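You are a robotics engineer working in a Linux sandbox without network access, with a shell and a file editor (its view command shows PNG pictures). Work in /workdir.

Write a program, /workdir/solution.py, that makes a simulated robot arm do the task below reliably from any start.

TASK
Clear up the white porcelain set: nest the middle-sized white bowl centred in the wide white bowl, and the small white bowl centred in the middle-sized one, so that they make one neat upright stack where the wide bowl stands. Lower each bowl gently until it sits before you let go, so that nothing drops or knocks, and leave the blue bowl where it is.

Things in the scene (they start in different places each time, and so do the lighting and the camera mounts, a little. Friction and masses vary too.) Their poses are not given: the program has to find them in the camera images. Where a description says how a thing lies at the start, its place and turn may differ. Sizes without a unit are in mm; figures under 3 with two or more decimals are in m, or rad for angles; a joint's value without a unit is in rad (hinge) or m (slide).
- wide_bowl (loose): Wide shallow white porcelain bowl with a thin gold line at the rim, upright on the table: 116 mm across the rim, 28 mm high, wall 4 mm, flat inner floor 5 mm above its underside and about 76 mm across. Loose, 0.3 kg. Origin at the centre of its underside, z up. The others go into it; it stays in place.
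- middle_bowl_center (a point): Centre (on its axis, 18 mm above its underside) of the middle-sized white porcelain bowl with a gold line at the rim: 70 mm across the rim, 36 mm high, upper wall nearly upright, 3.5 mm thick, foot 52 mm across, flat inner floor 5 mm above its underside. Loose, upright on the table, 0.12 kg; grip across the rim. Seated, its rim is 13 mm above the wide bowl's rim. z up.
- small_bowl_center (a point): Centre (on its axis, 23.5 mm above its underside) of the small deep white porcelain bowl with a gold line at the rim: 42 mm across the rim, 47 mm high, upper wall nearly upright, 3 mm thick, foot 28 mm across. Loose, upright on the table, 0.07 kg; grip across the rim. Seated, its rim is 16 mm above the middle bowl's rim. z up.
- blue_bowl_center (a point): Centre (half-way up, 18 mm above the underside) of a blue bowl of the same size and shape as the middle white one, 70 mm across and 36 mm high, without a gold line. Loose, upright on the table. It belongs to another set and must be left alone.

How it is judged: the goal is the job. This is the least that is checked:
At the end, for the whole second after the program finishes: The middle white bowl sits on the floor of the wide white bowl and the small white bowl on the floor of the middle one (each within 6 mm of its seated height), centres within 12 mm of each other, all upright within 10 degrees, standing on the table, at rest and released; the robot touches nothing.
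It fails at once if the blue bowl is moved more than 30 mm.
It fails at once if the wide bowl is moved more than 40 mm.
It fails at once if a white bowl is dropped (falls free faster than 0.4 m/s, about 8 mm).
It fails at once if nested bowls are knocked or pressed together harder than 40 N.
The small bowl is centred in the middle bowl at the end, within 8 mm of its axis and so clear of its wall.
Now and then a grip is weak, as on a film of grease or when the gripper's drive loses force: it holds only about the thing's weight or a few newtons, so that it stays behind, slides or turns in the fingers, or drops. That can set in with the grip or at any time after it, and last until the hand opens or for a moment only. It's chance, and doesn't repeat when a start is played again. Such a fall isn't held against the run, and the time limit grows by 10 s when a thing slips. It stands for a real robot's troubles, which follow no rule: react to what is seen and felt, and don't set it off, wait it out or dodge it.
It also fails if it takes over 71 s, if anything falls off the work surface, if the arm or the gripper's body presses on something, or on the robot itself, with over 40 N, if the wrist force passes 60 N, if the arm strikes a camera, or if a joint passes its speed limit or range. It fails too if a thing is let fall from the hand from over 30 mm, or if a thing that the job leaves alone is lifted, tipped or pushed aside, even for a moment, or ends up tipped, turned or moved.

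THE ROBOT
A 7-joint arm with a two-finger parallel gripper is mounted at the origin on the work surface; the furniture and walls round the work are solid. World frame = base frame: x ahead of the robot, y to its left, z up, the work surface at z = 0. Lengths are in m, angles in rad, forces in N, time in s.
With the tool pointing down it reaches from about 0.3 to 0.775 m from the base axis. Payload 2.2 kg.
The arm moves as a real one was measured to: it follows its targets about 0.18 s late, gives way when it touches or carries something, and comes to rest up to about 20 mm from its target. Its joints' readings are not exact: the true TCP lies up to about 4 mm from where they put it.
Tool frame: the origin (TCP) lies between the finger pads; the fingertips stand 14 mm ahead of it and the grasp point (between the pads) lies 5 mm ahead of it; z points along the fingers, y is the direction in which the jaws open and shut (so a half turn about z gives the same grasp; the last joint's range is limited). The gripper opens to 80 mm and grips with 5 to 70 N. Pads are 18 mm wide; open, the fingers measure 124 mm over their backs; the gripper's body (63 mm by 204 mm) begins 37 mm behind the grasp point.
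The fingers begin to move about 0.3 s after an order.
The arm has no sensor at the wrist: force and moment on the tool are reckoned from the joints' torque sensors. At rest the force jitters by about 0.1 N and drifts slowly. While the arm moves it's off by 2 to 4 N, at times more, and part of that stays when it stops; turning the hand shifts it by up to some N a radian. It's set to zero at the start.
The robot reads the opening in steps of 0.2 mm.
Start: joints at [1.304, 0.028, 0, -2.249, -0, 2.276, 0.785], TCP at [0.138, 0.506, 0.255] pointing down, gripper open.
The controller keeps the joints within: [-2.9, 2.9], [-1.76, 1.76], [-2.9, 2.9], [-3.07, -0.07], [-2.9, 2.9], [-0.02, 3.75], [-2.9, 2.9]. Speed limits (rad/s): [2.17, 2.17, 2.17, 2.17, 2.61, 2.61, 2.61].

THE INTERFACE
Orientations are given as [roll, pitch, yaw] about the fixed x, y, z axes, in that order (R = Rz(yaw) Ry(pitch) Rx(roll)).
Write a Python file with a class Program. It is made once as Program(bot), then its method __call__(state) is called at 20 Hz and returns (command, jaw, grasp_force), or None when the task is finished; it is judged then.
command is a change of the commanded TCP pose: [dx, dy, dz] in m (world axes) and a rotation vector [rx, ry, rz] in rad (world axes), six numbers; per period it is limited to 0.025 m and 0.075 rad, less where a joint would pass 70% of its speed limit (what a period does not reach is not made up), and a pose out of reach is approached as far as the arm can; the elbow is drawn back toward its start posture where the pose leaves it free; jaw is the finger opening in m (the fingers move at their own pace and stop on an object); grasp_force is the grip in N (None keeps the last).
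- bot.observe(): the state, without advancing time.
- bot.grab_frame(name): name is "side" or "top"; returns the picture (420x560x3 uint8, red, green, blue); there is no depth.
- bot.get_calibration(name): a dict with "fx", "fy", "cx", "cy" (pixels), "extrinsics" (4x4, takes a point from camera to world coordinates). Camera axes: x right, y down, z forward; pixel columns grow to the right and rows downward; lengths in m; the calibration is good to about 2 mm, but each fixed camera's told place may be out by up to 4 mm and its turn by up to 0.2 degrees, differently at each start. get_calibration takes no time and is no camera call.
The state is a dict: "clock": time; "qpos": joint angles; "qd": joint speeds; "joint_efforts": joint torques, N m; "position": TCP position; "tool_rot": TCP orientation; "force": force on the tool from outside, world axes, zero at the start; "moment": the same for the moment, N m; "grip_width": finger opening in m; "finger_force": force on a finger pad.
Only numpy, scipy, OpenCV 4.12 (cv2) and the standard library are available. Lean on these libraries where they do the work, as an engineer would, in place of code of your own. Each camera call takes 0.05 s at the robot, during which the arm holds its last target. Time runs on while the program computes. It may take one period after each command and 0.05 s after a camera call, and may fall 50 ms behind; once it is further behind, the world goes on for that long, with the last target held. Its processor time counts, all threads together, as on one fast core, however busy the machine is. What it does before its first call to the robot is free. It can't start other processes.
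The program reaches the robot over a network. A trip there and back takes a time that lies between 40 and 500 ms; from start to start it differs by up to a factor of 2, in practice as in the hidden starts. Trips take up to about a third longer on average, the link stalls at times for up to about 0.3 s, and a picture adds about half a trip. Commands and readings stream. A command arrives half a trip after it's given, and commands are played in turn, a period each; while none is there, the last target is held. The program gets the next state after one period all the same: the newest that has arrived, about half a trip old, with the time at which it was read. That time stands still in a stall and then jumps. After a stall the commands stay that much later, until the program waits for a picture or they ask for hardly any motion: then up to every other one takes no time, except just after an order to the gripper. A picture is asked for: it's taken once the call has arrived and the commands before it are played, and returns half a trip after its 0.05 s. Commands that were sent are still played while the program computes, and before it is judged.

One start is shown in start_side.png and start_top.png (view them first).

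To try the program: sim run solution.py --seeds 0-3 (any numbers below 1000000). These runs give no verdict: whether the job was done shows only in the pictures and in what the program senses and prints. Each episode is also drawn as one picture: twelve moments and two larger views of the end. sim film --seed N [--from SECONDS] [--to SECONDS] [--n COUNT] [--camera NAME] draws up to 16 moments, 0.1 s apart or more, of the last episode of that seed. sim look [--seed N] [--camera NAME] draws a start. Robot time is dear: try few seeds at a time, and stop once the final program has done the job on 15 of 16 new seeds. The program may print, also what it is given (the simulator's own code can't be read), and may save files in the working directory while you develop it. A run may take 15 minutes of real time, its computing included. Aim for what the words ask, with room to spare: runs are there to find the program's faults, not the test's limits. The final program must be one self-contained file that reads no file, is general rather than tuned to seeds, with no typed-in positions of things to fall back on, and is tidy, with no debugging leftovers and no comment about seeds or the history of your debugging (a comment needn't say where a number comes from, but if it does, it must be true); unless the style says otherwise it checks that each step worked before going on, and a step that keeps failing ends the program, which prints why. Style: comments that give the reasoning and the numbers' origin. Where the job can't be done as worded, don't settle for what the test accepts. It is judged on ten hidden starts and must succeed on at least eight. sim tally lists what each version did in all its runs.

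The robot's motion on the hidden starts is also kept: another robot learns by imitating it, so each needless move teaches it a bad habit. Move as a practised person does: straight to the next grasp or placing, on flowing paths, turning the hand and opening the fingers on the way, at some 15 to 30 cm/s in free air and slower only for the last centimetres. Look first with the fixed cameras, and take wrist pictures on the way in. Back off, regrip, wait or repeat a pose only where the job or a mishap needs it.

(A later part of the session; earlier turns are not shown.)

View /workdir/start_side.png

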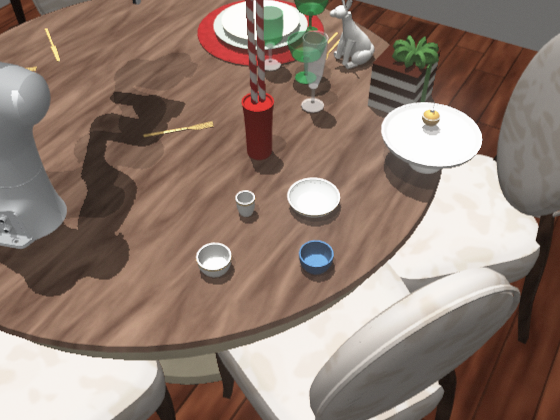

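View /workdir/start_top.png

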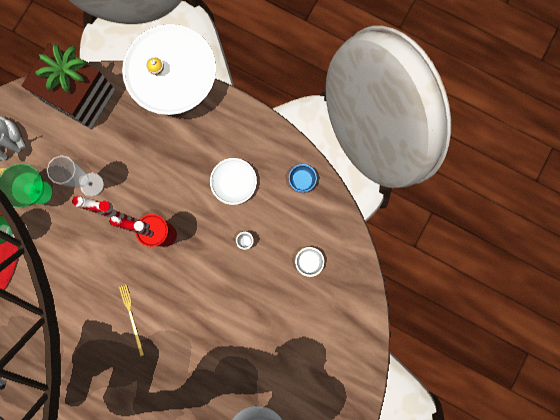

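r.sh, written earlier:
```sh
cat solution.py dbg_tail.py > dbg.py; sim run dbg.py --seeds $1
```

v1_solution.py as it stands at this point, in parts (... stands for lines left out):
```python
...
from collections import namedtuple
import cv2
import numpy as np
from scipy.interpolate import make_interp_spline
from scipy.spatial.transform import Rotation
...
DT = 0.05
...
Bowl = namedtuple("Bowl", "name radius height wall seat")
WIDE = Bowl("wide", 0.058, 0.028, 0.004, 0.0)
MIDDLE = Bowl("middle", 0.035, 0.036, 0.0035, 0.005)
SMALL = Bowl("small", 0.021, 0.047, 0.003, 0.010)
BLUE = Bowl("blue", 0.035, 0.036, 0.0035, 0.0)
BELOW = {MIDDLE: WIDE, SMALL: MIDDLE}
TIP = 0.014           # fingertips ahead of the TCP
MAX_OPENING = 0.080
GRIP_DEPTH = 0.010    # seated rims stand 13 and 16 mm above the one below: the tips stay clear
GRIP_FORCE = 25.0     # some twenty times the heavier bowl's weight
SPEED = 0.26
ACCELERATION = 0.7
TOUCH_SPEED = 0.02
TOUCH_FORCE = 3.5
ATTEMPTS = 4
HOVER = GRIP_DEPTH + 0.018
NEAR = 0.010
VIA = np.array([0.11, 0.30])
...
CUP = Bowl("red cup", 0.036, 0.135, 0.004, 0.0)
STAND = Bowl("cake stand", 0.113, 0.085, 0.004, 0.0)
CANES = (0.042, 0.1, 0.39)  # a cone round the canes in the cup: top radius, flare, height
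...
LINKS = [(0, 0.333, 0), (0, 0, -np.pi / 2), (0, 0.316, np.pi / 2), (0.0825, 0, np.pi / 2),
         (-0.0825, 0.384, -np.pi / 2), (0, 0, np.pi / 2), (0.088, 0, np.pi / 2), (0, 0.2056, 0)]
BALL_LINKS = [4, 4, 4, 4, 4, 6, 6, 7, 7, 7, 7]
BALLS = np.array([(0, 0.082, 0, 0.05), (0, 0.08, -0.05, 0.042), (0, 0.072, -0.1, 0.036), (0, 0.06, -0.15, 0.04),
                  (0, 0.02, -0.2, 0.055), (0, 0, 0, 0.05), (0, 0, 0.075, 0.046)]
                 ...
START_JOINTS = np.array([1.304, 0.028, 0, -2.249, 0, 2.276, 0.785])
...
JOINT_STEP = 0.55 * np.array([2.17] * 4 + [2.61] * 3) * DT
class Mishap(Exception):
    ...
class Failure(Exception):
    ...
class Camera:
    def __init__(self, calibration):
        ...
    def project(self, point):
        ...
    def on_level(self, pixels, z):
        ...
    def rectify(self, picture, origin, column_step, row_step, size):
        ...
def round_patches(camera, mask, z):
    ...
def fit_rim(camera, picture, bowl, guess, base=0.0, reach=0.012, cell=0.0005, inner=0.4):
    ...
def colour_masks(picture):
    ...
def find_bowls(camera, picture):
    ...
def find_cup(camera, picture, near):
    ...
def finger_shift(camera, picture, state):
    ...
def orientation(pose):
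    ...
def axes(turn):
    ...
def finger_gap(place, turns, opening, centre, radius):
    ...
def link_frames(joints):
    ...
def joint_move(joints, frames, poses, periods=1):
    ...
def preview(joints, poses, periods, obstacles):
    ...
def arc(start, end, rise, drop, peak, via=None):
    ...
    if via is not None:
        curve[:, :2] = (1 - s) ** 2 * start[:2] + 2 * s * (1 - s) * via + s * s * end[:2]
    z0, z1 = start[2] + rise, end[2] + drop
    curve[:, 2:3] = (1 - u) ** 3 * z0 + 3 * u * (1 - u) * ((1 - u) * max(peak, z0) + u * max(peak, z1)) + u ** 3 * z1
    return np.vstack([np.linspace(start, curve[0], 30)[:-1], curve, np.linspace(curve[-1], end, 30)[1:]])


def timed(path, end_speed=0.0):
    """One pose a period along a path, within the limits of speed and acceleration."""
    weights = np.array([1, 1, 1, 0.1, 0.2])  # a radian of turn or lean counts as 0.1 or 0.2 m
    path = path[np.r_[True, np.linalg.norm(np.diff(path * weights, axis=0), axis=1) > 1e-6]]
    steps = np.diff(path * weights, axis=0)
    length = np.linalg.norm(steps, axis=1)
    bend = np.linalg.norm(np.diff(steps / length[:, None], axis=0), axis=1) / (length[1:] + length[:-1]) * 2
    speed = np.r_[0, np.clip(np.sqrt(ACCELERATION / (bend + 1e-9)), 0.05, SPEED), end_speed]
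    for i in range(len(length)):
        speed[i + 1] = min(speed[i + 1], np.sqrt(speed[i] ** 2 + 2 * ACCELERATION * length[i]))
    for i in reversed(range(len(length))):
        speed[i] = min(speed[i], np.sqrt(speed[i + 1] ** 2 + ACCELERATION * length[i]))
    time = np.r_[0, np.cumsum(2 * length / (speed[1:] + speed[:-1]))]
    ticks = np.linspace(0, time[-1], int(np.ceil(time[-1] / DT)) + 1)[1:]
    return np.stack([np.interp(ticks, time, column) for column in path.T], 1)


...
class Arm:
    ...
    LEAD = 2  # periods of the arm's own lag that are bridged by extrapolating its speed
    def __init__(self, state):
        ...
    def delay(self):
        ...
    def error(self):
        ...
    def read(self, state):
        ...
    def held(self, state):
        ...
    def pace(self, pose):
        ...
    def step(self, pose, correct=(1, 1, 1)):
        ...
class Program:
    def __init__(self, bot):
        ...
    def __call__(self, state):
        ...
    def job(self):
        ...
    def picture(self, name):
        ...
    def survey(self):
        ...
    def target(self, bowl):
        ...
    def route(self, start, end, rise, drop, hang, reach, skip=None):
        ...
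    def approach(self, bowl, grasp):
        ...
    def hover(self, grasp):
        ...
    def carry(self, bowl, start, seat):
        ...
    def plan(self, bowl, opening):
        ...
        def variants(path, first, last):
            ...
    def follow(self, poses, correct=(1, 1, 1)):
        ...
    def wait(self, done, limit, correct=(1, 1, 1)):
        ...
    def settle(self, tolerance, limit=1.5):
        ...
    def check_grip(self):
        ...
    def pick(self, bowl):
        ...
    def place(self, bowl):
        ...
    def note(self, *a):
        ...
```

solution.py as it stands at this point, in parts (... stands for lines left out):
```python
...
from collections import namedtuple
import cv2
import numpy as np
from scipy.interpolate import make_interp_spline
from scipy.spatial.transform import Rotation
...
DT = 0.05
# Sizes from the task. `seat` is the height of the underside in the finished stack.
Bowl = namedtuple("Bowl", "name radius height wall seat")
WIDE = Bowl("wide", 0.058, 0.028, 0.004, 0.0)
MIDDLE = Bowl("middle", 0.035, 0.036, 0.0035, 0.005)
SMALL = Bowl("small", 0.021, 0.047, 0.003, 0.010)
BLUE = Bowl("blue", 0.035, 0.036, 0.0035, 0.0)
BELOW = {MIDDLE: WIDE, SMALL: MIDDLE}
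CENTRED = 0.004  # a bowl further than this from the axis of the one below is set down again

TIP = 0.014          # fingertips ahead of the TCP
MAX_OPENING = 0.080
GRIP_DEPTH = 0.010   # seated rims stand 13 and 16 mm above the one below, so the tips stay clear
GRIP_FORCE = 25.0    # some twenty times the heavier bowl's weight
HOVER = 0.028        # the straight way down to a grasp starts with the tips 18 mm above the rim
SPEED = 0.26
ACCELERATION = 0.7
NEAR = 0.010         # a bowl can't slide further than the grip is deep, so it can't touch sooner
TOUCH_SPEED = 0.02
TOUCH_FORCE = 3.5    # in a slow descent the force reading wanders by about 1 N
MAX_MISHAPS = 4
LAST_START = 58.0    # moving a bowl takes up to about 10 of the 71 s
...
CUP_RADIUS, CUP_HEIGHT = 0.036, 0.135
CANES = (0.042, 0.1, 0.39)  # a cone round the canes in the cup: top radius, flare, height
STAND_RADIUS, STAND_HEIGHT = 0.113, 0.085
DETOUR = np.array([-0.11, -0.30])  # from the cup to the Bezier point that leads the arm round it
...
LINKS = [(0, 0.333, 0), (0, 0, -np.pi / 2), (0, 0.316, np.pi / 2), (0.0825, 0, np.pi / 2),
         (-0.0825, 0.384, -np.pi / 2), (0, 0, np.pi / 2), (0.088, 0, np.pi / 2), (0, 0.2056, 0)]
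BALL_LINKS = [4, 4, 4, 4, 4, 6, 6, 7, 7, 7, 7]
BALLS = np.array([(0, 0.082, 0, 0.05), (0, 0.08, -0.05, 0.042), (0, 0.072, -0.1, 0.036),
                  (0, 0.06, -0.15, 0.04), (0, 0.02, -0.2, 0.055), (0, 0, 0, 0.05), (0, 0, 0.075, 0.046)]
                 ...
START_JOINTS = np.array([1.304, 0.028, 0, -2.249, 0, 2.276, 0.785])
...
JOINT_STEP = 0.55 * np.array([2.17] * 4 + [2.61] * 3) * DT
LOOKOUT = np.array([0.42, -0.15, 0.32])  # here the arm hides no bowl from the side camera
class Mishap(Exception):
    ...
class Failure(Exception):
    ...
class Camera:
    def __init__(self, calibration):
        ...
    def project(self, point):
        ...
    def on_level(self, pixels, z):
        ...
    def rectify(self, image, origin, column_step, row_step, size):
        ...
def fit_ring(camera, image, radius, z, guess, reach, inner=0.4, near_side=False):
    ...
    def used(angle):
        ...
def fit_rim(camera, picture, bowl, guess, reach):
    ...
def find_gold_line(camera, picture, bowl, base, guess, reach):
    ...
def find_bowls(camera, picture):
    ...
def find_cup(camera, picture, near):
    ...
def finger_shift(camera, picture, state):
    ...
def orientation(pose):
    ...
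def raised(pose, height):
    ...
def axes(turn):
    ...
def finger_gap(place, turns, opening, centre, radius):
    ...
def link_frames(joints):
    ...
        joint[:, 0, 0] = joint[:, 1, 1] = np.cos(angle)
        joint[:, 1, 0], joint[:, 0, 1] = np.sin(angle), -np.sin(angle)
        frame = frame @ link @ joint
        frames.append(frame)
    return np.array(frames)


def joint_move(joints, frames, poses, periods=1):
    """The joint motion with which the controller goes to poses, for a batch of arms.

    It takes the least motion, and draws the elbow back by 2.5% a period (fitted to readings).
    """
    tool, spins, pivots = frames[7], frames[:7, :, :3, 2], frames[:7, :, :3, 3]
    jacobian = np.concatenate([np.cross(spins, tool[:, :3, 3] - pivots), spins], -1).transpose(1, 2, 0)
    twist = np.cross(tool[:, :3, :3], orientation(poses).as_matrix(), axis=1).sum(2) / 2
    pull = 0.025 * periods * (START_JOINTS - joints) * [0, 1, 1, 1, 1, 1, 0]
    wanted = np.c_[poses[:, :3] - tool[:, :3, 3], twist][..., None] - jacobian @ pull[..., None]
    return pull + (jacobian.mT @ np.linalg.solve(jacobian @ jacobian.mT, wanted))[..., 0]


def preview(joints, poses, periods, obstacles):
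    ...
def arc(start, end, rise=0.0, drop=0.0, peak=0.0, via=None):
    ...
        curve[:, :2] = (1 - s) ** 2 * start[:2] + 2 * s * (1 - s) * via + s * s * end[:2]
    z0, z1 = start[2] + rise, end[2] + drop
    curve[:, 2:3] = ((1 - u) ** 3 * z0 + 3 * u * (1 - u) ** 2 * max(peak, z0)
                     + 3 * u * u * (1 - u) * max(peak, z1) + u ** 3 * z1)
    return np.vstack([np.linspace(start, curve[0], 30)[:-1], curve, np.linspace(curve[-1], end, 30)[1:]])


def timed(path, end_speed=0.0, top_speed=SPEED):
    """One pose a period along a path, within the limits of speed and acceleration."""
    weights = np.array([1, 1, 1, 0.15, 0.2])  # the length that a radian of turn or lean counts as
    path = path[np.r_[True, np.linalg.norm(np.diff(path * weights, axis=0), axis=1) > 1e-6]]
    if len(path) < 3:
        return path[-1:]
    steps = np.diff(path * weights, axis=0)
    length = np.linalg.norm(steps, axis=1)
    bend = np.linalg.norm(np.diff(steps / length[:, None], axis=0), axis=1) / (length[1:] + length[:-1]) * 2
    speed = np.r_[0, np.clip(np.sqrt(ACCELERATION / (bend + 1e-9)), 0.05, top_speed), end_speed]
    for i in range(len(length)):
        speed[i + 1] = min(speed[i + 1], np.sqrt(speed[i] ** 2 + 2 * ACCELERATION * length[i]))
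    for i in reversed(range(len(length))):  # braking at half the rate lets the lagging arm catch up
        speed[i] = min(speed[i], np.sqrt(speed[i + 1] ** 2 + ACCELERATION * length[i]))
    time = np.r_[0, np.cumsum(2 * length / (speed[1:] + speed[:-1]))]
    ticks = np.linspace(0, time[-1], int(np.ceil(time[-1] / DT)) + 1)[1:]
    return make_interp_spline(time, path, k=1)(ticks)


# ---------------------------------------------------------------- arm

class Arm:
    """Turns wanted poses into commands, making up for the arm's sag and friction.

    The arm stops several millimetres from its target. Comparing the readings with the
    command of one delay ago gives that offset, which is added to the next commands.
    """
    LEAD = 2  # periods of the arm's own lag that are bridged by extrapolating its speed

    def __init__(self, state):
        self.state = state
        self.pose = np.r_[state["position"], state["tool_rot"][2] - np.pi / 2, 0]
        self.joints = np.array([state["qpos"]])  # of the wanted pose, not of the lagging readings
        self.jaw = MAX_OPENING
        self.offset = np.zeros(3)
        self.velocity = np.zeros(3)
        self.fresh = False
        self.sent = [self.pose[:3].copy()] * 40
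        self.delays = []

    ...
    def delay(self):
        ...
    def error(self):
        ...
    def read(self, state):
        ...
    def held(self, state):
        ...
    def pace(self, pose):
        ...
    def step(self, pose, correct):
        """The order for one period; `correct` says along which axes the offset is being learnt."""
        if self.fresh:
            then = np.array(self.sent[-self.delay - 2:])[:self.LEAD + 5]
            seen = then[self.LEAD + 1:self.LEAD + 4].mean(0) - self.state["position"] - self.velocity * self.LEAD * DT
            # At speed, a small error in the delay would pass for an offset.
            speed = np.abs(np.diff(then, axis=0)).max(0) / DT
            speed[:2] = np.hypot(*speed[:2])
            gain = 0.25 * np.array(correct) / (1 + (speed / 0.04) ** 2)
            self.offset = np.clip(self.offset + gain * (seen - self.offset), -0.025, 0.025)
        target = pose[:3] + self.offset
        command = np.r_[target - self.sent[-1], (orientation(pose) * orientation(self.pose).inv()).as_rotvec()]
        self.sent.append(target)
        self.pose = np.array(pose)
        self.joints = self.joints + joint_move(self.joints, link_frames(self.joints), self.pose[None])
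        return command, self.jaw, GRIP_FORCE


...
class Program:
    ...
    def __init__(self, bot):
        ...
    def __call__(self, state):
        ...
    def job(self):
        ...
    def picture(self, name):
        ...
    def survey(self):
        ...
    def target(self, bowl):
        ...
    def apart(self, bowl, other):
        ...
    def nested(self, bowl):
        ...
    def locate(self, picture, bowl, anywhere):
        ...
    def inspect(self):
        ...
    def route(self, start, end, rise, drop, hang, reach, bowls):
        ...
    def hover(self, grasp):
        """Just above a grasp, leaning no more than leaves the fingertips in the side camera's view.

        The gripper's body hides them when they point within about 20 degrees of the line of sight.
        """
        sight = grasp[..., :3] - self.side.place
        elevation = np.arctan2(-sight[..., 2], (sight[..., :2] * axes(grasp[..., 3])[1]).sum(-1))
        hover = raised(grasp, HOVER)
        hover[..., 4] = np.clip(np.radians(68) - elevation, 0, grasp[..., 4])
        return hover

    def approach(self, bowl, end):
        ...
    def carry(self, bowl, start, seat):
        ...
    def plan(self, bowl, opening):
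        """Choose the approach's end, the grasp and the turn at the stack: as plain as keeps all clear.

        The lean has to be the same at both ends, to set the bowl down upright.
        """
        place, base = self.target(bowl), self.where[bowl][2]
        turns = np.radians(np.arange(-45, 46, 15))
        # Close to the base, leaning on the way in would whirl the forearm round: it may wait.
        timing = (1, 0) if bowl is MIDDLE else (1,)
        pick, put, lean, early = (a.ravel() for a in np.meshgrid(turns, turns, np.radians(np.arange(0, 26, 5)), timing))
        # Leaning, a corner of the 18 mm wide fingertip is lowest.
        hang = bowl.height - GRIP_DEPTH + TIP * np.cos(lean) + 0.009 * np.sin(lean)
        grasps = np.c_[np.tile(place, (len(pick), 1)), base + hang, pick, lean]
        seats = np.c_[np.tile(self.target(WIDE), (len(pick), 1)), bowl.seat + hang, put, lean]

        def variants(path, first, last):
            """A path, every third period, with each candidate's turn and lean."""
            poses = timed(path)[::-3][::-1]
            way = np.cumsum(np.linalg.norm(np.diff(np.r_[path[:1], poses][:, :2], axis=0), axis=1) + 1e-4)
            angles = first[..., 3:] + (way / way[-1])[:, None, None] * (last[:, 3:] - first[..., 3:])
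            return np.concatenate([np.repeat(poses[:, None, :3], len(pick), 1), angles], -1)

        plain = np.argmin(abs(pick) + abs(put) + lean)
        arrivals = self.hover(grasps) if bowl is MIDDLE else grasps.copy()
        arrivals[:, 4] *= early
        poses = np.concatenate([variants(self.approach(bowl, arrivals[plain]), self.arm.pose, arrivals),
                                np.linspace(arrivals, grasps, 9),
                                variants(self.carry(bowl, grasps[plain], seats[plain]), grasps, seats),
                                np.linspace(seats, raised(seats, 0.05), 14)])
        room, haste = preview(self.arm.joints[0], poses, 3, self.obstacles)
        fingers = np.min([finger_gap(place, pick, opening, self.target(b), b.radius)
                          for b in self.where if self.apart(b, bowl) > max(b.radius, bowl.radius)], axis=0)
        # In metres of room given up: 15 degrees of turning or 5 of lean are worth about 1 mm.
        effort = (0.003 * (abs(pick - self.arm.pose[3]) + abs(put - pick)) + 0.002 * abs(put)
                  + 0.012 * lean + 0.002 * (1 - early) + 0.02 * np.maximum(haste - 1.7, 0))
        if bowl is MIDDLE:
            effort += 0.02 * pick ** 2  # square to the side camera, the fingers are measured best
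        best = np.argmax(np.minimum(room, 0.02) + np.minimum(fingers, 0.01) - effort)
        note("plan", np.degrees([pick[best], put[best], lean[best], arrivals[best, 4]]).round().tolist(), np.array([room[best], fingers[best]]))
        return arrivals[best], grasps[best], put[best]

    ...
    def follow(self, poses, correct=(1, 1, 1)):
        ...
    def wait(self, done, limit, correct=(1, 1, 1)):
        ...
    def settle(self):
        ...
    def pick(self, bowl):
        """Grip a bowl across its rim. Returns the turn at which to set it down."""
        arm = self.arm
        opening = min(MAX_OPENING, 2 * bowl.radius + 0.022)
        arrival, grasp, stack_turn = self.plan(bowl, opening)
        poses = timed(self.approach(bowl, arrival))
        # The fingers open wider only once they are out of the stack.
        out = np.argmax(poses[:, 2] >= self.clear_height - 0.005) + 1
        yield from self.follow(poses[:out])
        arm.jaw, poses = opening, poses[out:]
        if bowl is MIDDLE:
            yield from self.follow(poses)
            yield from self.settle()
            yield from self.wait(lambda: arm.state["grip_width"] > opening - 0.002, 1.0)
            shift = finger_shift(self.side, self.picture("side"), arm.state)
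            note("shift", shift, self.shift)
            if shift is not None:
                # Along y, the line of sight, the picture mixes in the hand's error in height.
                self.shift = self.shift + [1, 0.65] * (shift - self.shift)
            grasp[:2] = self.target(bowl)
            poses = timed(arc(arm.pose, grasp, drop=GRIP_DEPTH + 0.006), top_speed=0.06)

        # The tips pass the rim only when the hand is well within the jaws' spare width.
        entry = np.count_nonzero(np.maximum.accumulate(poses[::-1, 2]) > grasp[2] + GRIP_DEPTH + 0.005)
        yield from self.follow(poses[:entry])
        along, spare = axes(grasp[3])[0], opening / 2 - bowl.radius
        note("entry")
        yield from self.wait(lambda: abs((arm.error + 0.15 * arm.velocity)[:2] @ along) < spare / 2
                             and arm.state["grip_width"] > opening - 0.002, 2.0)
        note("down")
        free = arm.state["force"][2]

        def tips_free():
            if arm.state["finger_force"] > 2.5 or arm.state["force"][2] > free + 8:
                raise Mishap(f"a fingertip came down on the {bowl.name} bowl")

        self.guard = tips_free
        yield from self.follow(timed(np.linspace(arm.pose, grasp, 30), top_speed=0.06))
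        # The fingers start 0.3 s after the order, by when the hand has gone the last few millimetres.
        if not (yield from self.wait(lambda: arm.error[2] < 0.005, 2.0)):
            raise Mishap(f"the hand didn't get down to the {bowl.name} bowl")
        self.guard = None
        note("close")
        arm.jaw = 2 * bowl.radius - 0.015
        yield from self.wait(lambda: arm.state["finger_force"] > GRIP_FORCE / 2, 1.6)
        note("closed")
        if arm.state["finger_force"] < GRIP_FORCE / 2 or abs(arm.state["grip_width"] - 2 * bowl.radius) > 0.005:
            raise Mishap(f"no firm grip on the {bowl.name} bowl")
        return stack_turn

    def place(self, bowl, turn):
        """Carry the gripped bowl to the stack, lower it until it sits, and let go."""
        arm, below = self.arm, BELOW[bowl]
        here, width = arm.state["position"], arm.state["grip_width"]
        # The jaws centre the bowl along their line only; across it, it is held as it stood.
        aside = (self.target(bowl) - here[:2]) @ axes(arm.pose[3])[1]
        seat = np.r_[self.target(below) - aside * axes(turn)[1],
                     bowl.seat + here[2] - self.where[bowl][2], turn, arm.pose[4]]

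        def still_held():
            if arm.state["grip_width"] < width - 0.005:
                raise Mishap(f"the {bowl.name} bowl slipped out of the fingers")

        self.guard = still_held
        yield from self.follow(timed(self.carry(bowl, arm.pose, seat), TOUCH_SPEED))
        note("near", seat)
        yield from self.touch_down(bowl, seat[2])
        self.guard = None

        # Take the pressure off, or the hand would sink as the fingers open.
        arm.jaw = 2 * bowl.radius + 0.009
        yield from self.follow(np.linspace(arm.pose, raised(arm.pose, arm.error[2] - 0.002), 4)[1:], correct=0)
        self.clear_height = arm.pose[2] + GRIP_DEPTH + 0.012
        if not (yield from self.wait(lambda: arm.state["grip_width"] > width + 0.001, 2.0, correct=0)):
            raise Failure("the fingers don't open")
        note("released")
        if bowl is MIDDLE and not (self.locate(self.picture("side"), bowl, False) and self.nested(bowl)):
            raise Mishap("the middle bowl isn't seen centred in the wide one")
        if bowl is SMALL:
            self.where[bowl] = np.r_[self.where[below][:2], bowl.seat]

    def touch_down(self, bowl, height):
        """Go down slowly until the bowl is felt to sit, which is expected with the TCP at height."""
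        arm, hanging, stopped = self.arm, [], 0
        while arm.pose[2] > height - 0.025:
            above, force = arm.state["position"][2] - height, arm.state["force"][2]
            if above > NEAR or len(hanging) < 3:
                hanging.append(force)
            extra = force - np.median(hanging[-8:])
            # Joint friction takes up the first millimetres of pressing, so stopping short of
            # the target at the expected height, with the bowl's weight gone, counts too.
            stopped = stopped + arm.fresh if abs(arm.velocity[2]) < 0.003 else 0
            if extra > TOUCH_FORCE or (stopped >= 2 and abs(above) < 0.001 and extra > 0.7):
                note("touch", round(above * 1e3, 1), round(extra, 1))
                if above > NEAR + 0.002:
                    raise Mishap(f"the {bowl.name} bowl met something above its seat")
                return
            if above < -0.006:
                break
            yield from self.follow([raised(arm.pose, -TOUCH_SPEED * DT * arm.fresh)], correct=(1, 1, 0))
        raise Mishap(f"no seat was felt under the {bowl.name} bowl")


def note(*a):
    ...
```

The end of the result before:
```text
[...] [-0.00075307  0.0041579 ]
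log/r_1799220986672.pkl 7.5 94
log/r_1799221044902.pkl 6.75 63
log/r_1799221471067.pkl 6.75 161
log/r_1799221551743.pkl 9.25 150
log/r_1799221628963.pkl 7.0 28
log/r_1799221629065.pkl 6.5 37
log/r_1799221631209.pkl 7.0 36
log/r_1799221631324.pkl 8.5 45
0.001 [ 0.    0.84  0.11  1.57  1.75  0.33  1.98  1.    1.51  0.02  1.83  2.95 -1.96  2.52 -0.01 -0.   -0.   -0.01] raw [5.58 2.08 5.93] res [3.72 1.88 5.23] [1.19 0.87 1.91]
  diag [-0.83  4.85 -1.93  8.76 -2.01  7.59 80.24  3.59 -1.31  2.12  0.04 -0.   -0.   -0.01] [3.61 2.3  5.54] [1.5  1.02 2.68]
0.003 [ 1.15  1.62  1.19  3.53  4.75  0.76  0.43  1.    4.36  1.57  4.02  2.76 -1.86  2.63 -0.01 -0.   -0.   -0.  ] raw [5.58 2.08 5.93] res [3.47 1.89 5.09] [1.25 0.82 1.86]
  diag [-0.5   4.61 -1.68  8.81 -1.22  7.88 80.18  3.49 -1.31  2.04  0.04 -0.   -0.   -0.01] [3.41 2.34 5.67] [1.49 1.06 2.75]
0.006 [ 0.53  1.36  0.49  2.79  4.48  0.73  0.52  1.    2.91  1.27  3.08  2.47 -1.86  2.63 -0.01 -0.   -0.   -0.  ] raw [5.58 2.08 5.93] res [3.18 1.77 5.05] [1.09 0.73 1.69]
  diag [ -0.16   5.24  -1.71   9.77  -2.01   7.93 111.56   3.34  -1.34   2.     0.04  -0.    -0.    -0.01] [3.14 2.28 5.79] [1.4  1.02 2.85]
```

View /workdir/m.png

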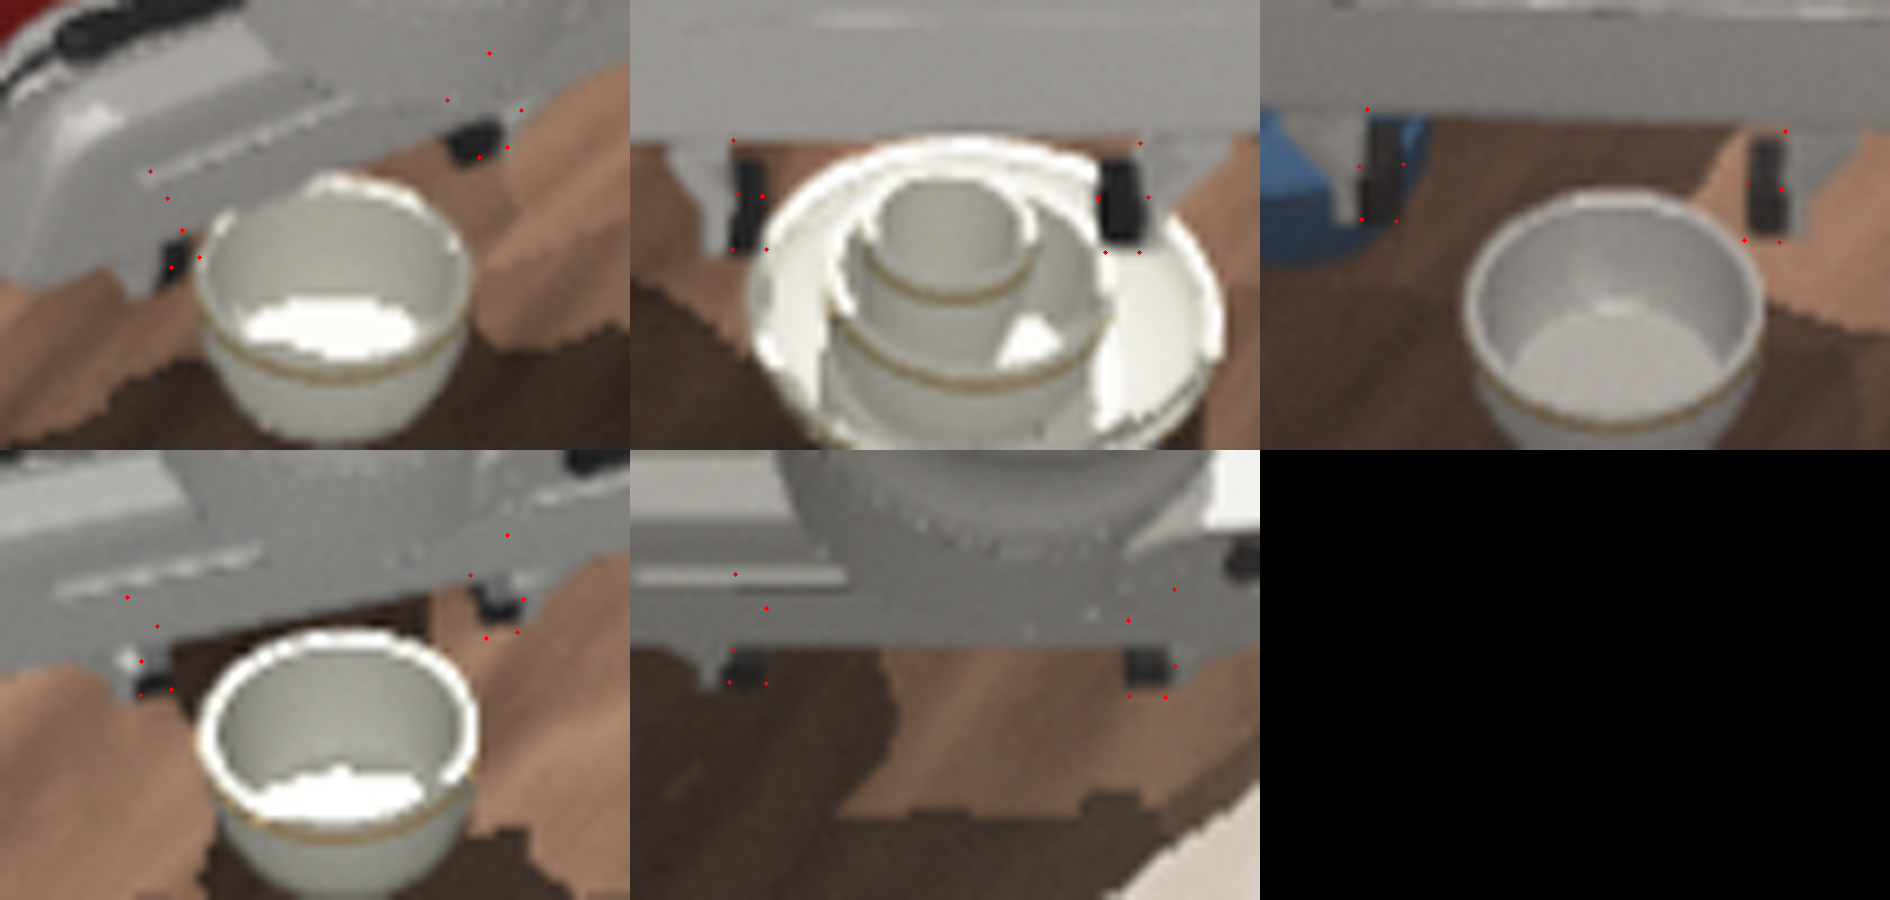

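```bash
cd /workdir; cat >> fit.py <<'E'
print()
for w in (.006,.01):
    X=[np.concatenate(x) for x in zip(*[(ndimage.shift(states(Q,w),(lag,0),order=1,mode='nearest')[ok],ndimage.shift(J,(round(lag),0,0),order=0,mode='nearest')[ok],r[ok],v[ok],a[ok],h[ok]) for Q,J,r,ok,lag,v,a,h in D])]
    s,J,r,v,a,h=X
    Jp=np.linalg.pinv(J)[:,:,:3].mT
    for nm,A in (('J',J[:,:3]),('Jp',Jp)):
      for idx in ([1,3,5],[0,1,2,3,4,5]):
        n=len(idx)
        def m(p): return (A[:,:,idx]@(s[:,idx]*p[:n]*1e-3)[...,None])[...,0]+p[n:n+3]*1e-3+v*p[n+3]+a*p[n+4:n+7]+h[:,None]*[0,0,p[n+7]*1e-3]
        o=optimize.least_squares(lambda p:(m(p)-r).ravel()*1e3,np.zeros(n+8),loss='cauchy',f_scale=1.5); e=abs(m(o.x)-r)*1e3
        print(w,nm,o.x,np.median(e,0),np.percentile(e,85,axis=0))
print(np.median(abs(r-np.median(r,0)),0)*1e3,np.percentile(abs(r-np.median(r,0)),85,axis=0)*1e3)
E
python3 fit.py | tail -9
```

```text
0.006 J [ 8.23 12.26  6.5   3.69 -1.73  1.52  0.02 -0.   -0.   -0.01  2.68] [1.45 1.21 2.56] [4.48 2.6  6.29]
0.006 J [-0.08  7.75 -1.56 12.08  0.38  6.63  3.67 -1.29  1.37  0.02 -0.   -0.   -0.01  2.73] [1.4  1.   2.61] [4.46 2.37 6.35]
0.006 Jp [ 1.08  0.98  0.29  2.2  -1.88  2.69 -0.01  0.   -0.   -0.    2.92] [1.75 0.77 1.7 ] [4.36 2.15 4.09]
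0.006 Jp [ 0.36  0.9   0.29  0.95  0.48  0.15  2.32 -1.65  2.78 -0.01  0.   -0.   -0.    2.49] [1.76 0.76 1.63] [3.95 2.18 4.39]
0.01 J [ 7.55 12.8   7.72  3.   -1.75  1.31  0.02 -0.   -0.   -0.01  2.38] [1.38 1.26 2.72] [3.54 2.71 6.51]
0.01 J [ 0.08  7.04 -1.73 12.74 -1.63  7.36  3.01 -1.33  1.13  0.03 -0.   -0.   -0.01  2.39] [1.36 0.94 2.76] [3.46 2.37 6.6 ]
0.01 Jp [ 1.06  0.98  0.3   2.44 -1.89  2.66 -0.01  0.   -0.   -0.    2.84] [1.65 0.8  1.63] [3.63 2.16 4.1 ]
0.01 Jp [ 0.39  0.9   0.17  0.97  0.41  0.18  2.47 -1.68  2.73 -0.01  0.   -0.   -0.    2.56] [1.58 0.76 1.61] [3.45 2.12 4.31]
[2.12 1.07 3.21] [9.53 2.51 6.51]
```

```bash
cd /workdir; cat >> fit.py <<'E'
for w in (.006,.01):
    X=[np.concatenate(x) for x in zip(*[(ndimage.shift(states(Q,w),(lag,0),order=1,mode='nearest')[ok],ndimage.shift(J,(round(lag),0,0),order=0,mode='nearest')[ok],r[ok],v[ok],a[ok],h[ok]) for Q,J,r,ok,lag,v,a,h in D])]
    s,J,r,v,a,h=X
    for kq,kx,kr in ((40,400,15),(20,600,15),(30,750,15),(40,600,40),(60,400,15)):
        K=np.eye(7)*kq+J.mT@np.diag([kx]*3+[kr]*3)@J; A=(J@np.linalg.inv(K))[:,:3]
        def m(p): return (A@(s*p[[0,1,0,2,3,3,3]])[...,None])[...,0]+p[4:7]*1e-3+v*p[7]+a*p[8:11]+h[:,None]*[0,0,p[11]*1e-3]
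        o=optimize.least_squares(lambda p:(m(p)-r).ravel()*1e3,np.zeros(12),loss='cauchy',f_scale=1.5); e=abs(m(o.x)-r)*1e3
        print(w,kq,kx,kr,o.x,np.median(e,0),np.percentile(e,85,axis=0),round(o.cost))
E
python3 fit.py | tail -10
```

```text
0.006 40 400 15 [ 0.09  1.03  2.02  0.52  1.98 -1.94  2.71 -0.01 -0.   -0.   -0.    3.2 ] [1.01 0.83 1.77] [4.06 2.07 4.34] 1811
0.006 20 600 15 [ 0.3   0.76  1.89  0.42  1.9  -1.98  2.82 -0.01 -0.   -0.   -0.    2.96] [1.   0.77 1.62] [3.99 2.18 4.22] 1774
0.006 30 750 15 [ 0.26  1.01  2.55  0.61  1.86 -1.97  2.77 -0.01 -0.   -0.   -0.    3.03] [1.   0.77 1.65] [4.   2.18 4.21] 1774
0.006 40 600 40 [ 0.38  1.2   2.48  0.42  2.06 -1.97  2.78 -0.01  0.   -0.   -0.    3.05] [1.04 0.78 1.71] [4.   2.17 4.31] 1806
0.006 60 400 15 [ 0.04  1.43  2.5   0.74  2.05 -1.89  2.67 -0.01 -0.   -0.   -0.    3.28] [1.06 0.86 1.84] [4.04 2.05 4.45] 1837
0.01 40 400 15 [ 0.09  1.    1.96  0.65  2.17 -2.    2.62 -0.01 -0.   -0.   -0.    3.15] [1.   0.82 1.7 ] [2.95 2.05 4.45] 1684
0.01 20 600 15 [ 0.24  0.75  1.81  0.56  2.16 -2.05  2.8  -0.01 -0.   -0.   -0.    2.94] [0.92 0.77 1.6 ] [3.04 2.15 4.1 ] 1664
0.01 30 750 15 [ 0.2   1.    2.44  0.8   2.08 -2.04  2.75 -0.01 -0.   -0.   -0.    3.  ] [0.92 0.76 1.64] [2.98 2.12 4.13] 1662
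0.01 40 600 40 [ 0.32  1.17  2.4   0.6   2.33 -2.07  2.73 -0.01  0.   -0.   -0.    3.02] [0.98 0.83 1.63] [3.03 2.14 4.37] 1686
0.01 60 400 15 [ 0.06  1.39  2.44  0.87  2.21 -1.96  2.58 -0.01 -0.   -0.   -0.    3.2 ] [0.96 0.82 1.75] [2.94 2.   4.63] 1704
```

```bash
cd /workdir; python3 - <<'E'
s=open('solution.py').read()
def rep(a,b):
    global s
    assert a in s,a
    s=s.replace(a,b)
rep("CENTRED = 0.004 ","CENTRED = 0.0055 ")
rep('''def joint_move(joints''','''def jacobians(frames):
    spins, pivots = frames[:7, :, :3, 2], frames[:7, :, :3, 3]
    return np.concatenate([np.cross(spins, frames[7, :, :3, 3] - pivots), spins], -1).transpose(1, 2, 0)


def joint_move(joints''')
rep('''    tool, spins, pivots = frames[7], frames[:7, :, :3, 2], frames[:7, :, :3, 3]
    jacobian = np.concatenate([np.cross(spins, tool[:, :3, 3] - pivots), spins], -1).transpose(1, 2, 0)
''','''    tool, jacobian = frames[7], jacobians(frames)
''')
rep('''    The arm stops several millimetres from its target. Comparing the readings with the
    command of one delay ago gives that offset, which is added to the next commands.
    """
''','''    Joint friction keeps the arm several millimetres from its target, on a side that changes
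    whenever a joint reverses. That part is predicted. What remains shows on comparing the
    readings with the command of one delay ago, and is added to the next commands.
    """
    # Friction (N m) and stiffness, at the joints and at the tool, fitted to recorded moves.
    FRICTION = np.array([0.25, 1.0, 0.25, 2.3, 0.7, 0.7, 0.7])
    JOINT_STIFFNESS = 30 * np.eye(7)
    TOOL_STIFFNESS = np.diag([750] * 3 + [15] * 3)
''')
rep('''        self.offset = np.zeros(3)
''','''        self.sliding = np.zeros(7)  # the way each joint last went, from -1 to 1
        self.drag = np.zeros(3)
        self.offset = np.zeros(3)
''')
rep('''        command = np.r_[target - self.sent[-1], (orientation(pose) * orientation(self.pose).inv()).as_rotvec()]
        self.sent.append(target)
        self.pose = np.array(pose)
        self.joints = self.joints + joint_move(self.joints, link_frames(self.joints), self.pose[None])
''','''        frames = link_frames(self.joints)
        move, jacobian = joint_move(self.joints, frames, pose[None]), jacobians(frames)[0]
        if np.any(correct):
            self.sliding = np.clip(self.sliding + move[0] / 0.002, -1, 1)
        stiffness = self.JOINT_STIFFNESS + jacobian.T @ self.TOOL_STIFFNESS @ jacobian
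        more_drag = 0.5 * (jacobian[:3] @ np.linalg.solve(stiffness, self.FRICTION * self.sliding) - self.drag)
        command = np.r_[target - self.sent[-1] + more_drag,
                        (orientation(pose) * orientation(self.pose).inv()).as_rotvec()]
        self.sent.append(target)
        self.pose, self.joints, self.drag = pose, self.joints + move, self.drag + more_drag
''')
rep("`correct` says along which axes the offset is being learnt.","`correct` says along which axes the hand is free to be corrected.")
rep('''    for i in range(len(length)):
''','''    speed[:-1] = np.minimum(speed[:-1], 0.035 + 3 * np.cumsum(length[::-1])[::-1])  # easy in the last centimetres
    for i in range(len(length)):
''')
rep('''  # braking at half the rate lets the lagging arm catch up
        speed[i] = min(speed[i], np.sqrt(speed[i + 1] ** 2 + ACCELERATION * length[i]))''','''
        speed[i] = min(speed[i], np.sqrt(speed[i + 1] ** 2 + 2 * ACCELERATION * length[i]))''')
rep("def timed(path, end_speed=0.0, top_speed=SPEED)","def timed(path, end_speed=0.0)"); rep("0.05, top_speed)","0.05, SPEED)")
rep('''        """Just above a grasp, leaning no more than leaves the fingertips in the side camera's view.

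        The gripper's body hides them when they point within about 20 degrees of the line of sight.
        """
        sight = grasp[..., :3] - self.side.place
        elevation = np.arctan2(-sight[..., 2], (sight[..., :2] * axes(grasp[..., 3])[1]).sum(-1))
        hover = raised(grasp, HOVER)
''','''        """Just above a grasp, with the fingertips in good view of the side camera.

        They are measured well only nearly square to it, and the gripper's body hides them
        when they point within about 20 degrees of the line of sight.
        """
        hover = raised(grasp, HOVER)
        hover[..., 3] = np.clip(grasp[..., 3], *np.radians([-10, 10]))
        sight = grasp[..., :3] - self.side.place
        elevation = np.arctan2(-sight[..., 2], (sight[..., :2] * axes(hover[..., 3])[1]).sum(-1))
''')
rep("turns = np.radians(np.arange(-45, 46, 15))","turns = np.radians([-40, -25, -10, 0, 10, 25, 40])")
rep("effort += 0.02 * pick ** 2  # square to the side camera, the fingers are measured best","effort += 0.004 * abs(pick) + 0.01 * abs(pick - arrivals[:, 3])")
a=s.index("            if shift is not None:\n"); b=s.index("        free = arm.state")
s=s[:a]+'''            if shift is not None:
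                self.shift = shift
            grasp[:2] = self.target(bowl)
            poses = timed(arc(arm.pose, grasp, drop=GRIP_DEPTH + 0.007))

        entry = np.count_nonzero(np.maximum.accumulate(poses[::-1, 2]) > grasp[2] + GRIP_DEPTH + 0.004)
        yield from self.follow(poses[:entry])
        note("entry")
        if bowl is MIDDLE:  # the tips pass the rim only with the hand well within the 5 mm to spare
            along = axes(grasp[3])[0]
            yield from self.wait(lambda: abs((arm.error + 0.15 * arm.velocity)[:2] @ along) < 0.0025, 2.0)
        note("down")
'''+s[b:]
rep("yield from self.follow(timed(np.linspace(arm.pose, grasp, 30), top_speed=0.06))","yield from self.follow(poses[entry:])")
rep('''        opening = min(MAX_OPENING, 2 * bowl.radius + 0.022)
        arrival, grasp, stack_turn = self.plan(bowl, opening)''','''        opening = OPENING[bowl]
        arrival, grasp, stack_turn = self.plan(bowl, opening)''')
rep("MAX_OPENING = 0.080\n","OPENING = {MIDDLE: 0.080, SMALL: 0.064}\n")
s=s.replace("MAX_OPENING","OPENING[MIDDLE]")
a=s.index("        arm.jaw = 2 * bowl.radius + 0.009"); b=s.index("    def touch_down")
s=s[:a]+'''        arm.jaw = OPENING[bowl]
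        rest = raised(arm.pose, arm.error[2] - 0.001)
        yield from self.follow(np.linspace(arm.pose, rest, 4)[1:], correct=0)
        self.clear_height = rest[2] + GRIP_DEPTH + 0.012
        yield from self.follow([rest] * 5, correct=0)  # the fingers' 0.3 s, and a little
        # The small bowl is checked from above at the end; the middle one has to be right first.
        picture = self.picture("side") if bowl is MIDDLE else None
        if not (yield from self.wait(lambda: arm.state["grip_width"] > width + 0.001, 2.0, correct=0)):
            raise Failure("the fingers don't open")
        note("released")
        self.where[bowl] = np.r_[self.where[below][:2], bowl.seat]
        if bowl is MIDDLE:
            if not (self.locate(picture, bowl, False) and self.nested(bowl)):
                raise Mishap("the middle bowl isn't seen centred in the wide one")
            # The bowl was centred between the jaws, which gives the shift right here at the stack.
            along = axes(turn)[0]
            self.shift = self.shift + along * ((self.target(bowl) - arm.state["position"][:2]) @ along)
            note("shift2", self.shift)

'''+s[b:]
open('solution.py','w').write(s)
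E
sh r.sh 142; sh r.sh 126
```

```text
seed 142: ran (19.99 s, 0.37 s of it while the program computed)
  peaks (forces smoothed over 0.04 s; joint_speed as a share of its limit): {'wrist_N': 6.58, 'joint_speed': 0.56}
  printed:
    0.27 0 survey [-0.5 -0.3] [487.8 227. ] [881.4 196.5]
    0.27 0 plan [0.0, 10.0, 25.0, 0.0] [23.9 22.2]
    4.34 73 fingers 0.53
    4.34 73 shift [-1.2 10.8] [-0.3 -0.1] | err [-2.4  2.  -4. ] off [ 0.3 -0.8  1.8] F [-2.1 -0.1  0.1] w 79.9
    5.09 88 entry | err [-3.8 -1.3  8. ] off [ 3.2 -1.7  5.3] F [ 0.4 -0.2  1.2] w 79.9
    5.25 91 down | err [-2.8 -9.   8. ] off [4.1 2.4 3.8] F [-0.2 -0.7  2. ] w 79.9
    5.74 101 close | err [0.9 8.2 3.8] off [ 3.1 -1.1  3.2] F [-1.2 -1.2  2.2] w 79.9
    6.3 112 closed | err [0.4 0.7 0.7] off [ 3.  -2.   3.2] F [-1.8 -1.3 -1.2] w 69.2
    7.94 145 near [585.3 112.7  48.2 174.5 436.3] | err [-1.5 -0.1 10.2] off [ 1.9 -4.   2.2] F [-0.6 -3.3  1.1] w 69.2
    8.64 159 touch 0.0 3.5 | err [ 0.7 -0.6  4. ] off [ 2.6 -1.5  2.2] F [-1.5 -1.6  4.4] w 69.2
    9.22 167 released | err [ 0.9 -0.1 -0.1] off [ 2.6 -1.5  2.2] F [-0.5 -1.2  1.6] w 79.2
    9.22 167 gold middle [584.7 122.9] 0.101
    9.22 167 shift2 [-1.6 10.7] | err [ 0.9 -0.1 -0.1] off [ 2.6 -1.5  2.2] F [-0.5 -1.2  1.6] w 79.2
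    9.22 167 plan [10.0, 10.0, 25.0, 25.0] [ 32.9 208.4]
    11.7 214 entry | err [ 0.3  4.7 18.3] off [-0.3 -1.5  0.8] F [-2.5 -0.9  1.6] w 64.0
    11.7 214 down | err [ 0.3  4.7 18.3] off [-0.3 -1.5  0.8] F [-2.5 -0.9  1.6] w 64.0
    12.14 223 close | err [-0.9  3.2  2.7] off [ 1.6 -3.3  0.5] F [-2.9 -2.8  2.2] w 64.0
    13.05 241 closed | err [ 1.6 -0.9 -2.1] off [-0.8 -2.9  5.8] F [-1.4 -2.2 -0.2] w 40.9
    15.54 291 near [586.5 111.   61.4 174.5 436.3] | err [-4.3  9.2 25.8] off [ 2.8  0.2 -3.8] F [-0.2 -1.1  1.3] w 40.9
    16.29 306 touch 0.1 2.4 | err [1.6 1.3 5.1] off [ 1.8 -5.4 -3.8] F [-2.5 -0.9  4.1] w 40.9
    16.95 319 released | err [1.6 1.2 0.7] off [ 1.8 -5.4 -3.8] F [-1.2 -0.5  1.9] w 43.1
    18.66 345 gold wide [-0.5  0.5] 79 | err [-3.7 -2.3  1.7] off [-2.9 -1.4  5.8] F [ 0.2 -1.6  0.7] w 64.0
    18.66 345 gold middle [584.7 122.9] 0.099
    18.66 345 gold small [585.2 123.9] 0.1
    The three white bowls are stacked.
    log/r_1799221840798.pkl delay 7 final [ 1.  -0.5  5. ] [0.5 1.  5. ]
seed 142 drawn, picture: /workdir/pics/film_21_142.png
1 run
seed 126: ran (19.39 s, 0.38 s of it while the program computed)
  peaks (forces smoothed over 0.04 s; joint_speed as a share of its limit): {'wrist_N': 7.38, 'joint_speed': 0.6}
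  printed:
    0.34 0 survey [-2. -1.] [489.1 219.5] [884.2 190.7]
    0.34 0 plan [10.0, 10.0, 15.0, 15.0] [-16.7  60.6]
    4.56 75 fingers 0.7
    4.56 75 shift [0.1 4.9] [-1.  -0.5] | err [-0.3 -0.2 -5.5] off [ 0.8 -1.4  1.9] F [-1.   0.3  1.6] w 79.9
    4.8 80 entry | err [ 2.1  4.3 10.8] off [-0.1 -0.4  4. ] F [-0.8  0.4  1. ] w 79.9
    4.86 81 down | err [ 1.8  4.6 10.8] off [-0.2 -0.6  4. ] F [-0.4  0.5  1.2] w 79.9
    5.4 92 close | err [-2.4 -1.   3.3] off [ 3.  -0.6  2.7] F [ 0.1 -0.4  1. ] w 79.9
    6.01 104 closed | err [-1.1 -0.4 -0.3] off [ 5.1 -0.7  3.8] F [ 0.3 -1.  -0.2] w 68.8
    7.57 135 near [705.4   8.   46.5 174.5 261.8] | err [-6.2  1.5 36. ] off [ 9.3 -2.5 -0. ] F [0.3 0.2 0.1] w 68.8
    8.41 152 touch -0.1 1.3 | err [6.  1.9 6.9] off [-2.  -2.7 -0. ] F [-2.1 -0.7  2.1] w 68.8
    9.25 160 released | err [ 4.6 -0.1 -2.6] off [-2.  -2.7 -0. ] F [-1.3  0.2  2.2] w 79.7
    9.25 160 gold middle [709.5  15.6] 0.095
    9.25 160 shift2 [-0.   4.9] | err [ 4.6 -0.1 -2.6] off [-2.  -2.7 -0. ] F [-1.3  0.2  2.2] w 79.7
    9.25 160 plan [10.0, 10.0, 0.0, 0.0] [59.9 98.4]
    11.58 205 entry | err [17.5  9.4 18.3] off [-3.1 -1.5  4.8] F [1.4 0.3 0.5] w 64.0
    11.58 205 down | err [17.5  9.4 18.3] off [-3.1 -1.5  4.8] F [1.4 0.3 0.5] w 64.0
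    12.25 218 close | err [-4.1  2.9  2.9] off [ 2.2 -3.6  2.4] F [-1.  -0.5  0.9] w 64.0
    13.04 234 closed | err [ 1.5 -0.4  0.7] off [ 0.1 -3.1  2. ] F [-2.3 -0.2  1.9] w 40.6
    15.5 283 near [709.6  10.   61.7 174.5   0. ] | err [-1.8  3.2 16.8] off [ 0.6 -3.4 -0.4] F [ 0.4 -0.3  2. ] w 40.6
    16.14 296 touch 0.4 0.9 | err [-0.  -0.4  3.4] off [ 2.4 -3.5 -0.4] F [-0.7  0.1  3. ] w 40.6
    16.69 307 released | err [ 1.4 -0.6  0.7] off [ 2.4 -3.5 -0.4] F [-0.7  0.2  2.4] w 43.6
    17.98 327 gold wide [0.  0.5] 85 | err [-3.4 -0.6 -0.2] off [-1.7 -2.   2.6] F [ 1.2 -0.3  2.8] w 64.0
    17.98 327 gold middle [706.5  15.6] 0.09
    17.98 327 gold small [707.5  17.6] 0.093
    The three white bowls are stacked.
    log/r_1799221904880.pkl delay 8 final [1. 2. 5.] [1. 2. 5.]
seed 126 drawn, picture: /workdir/pics/film_22_126.png
1 run
```

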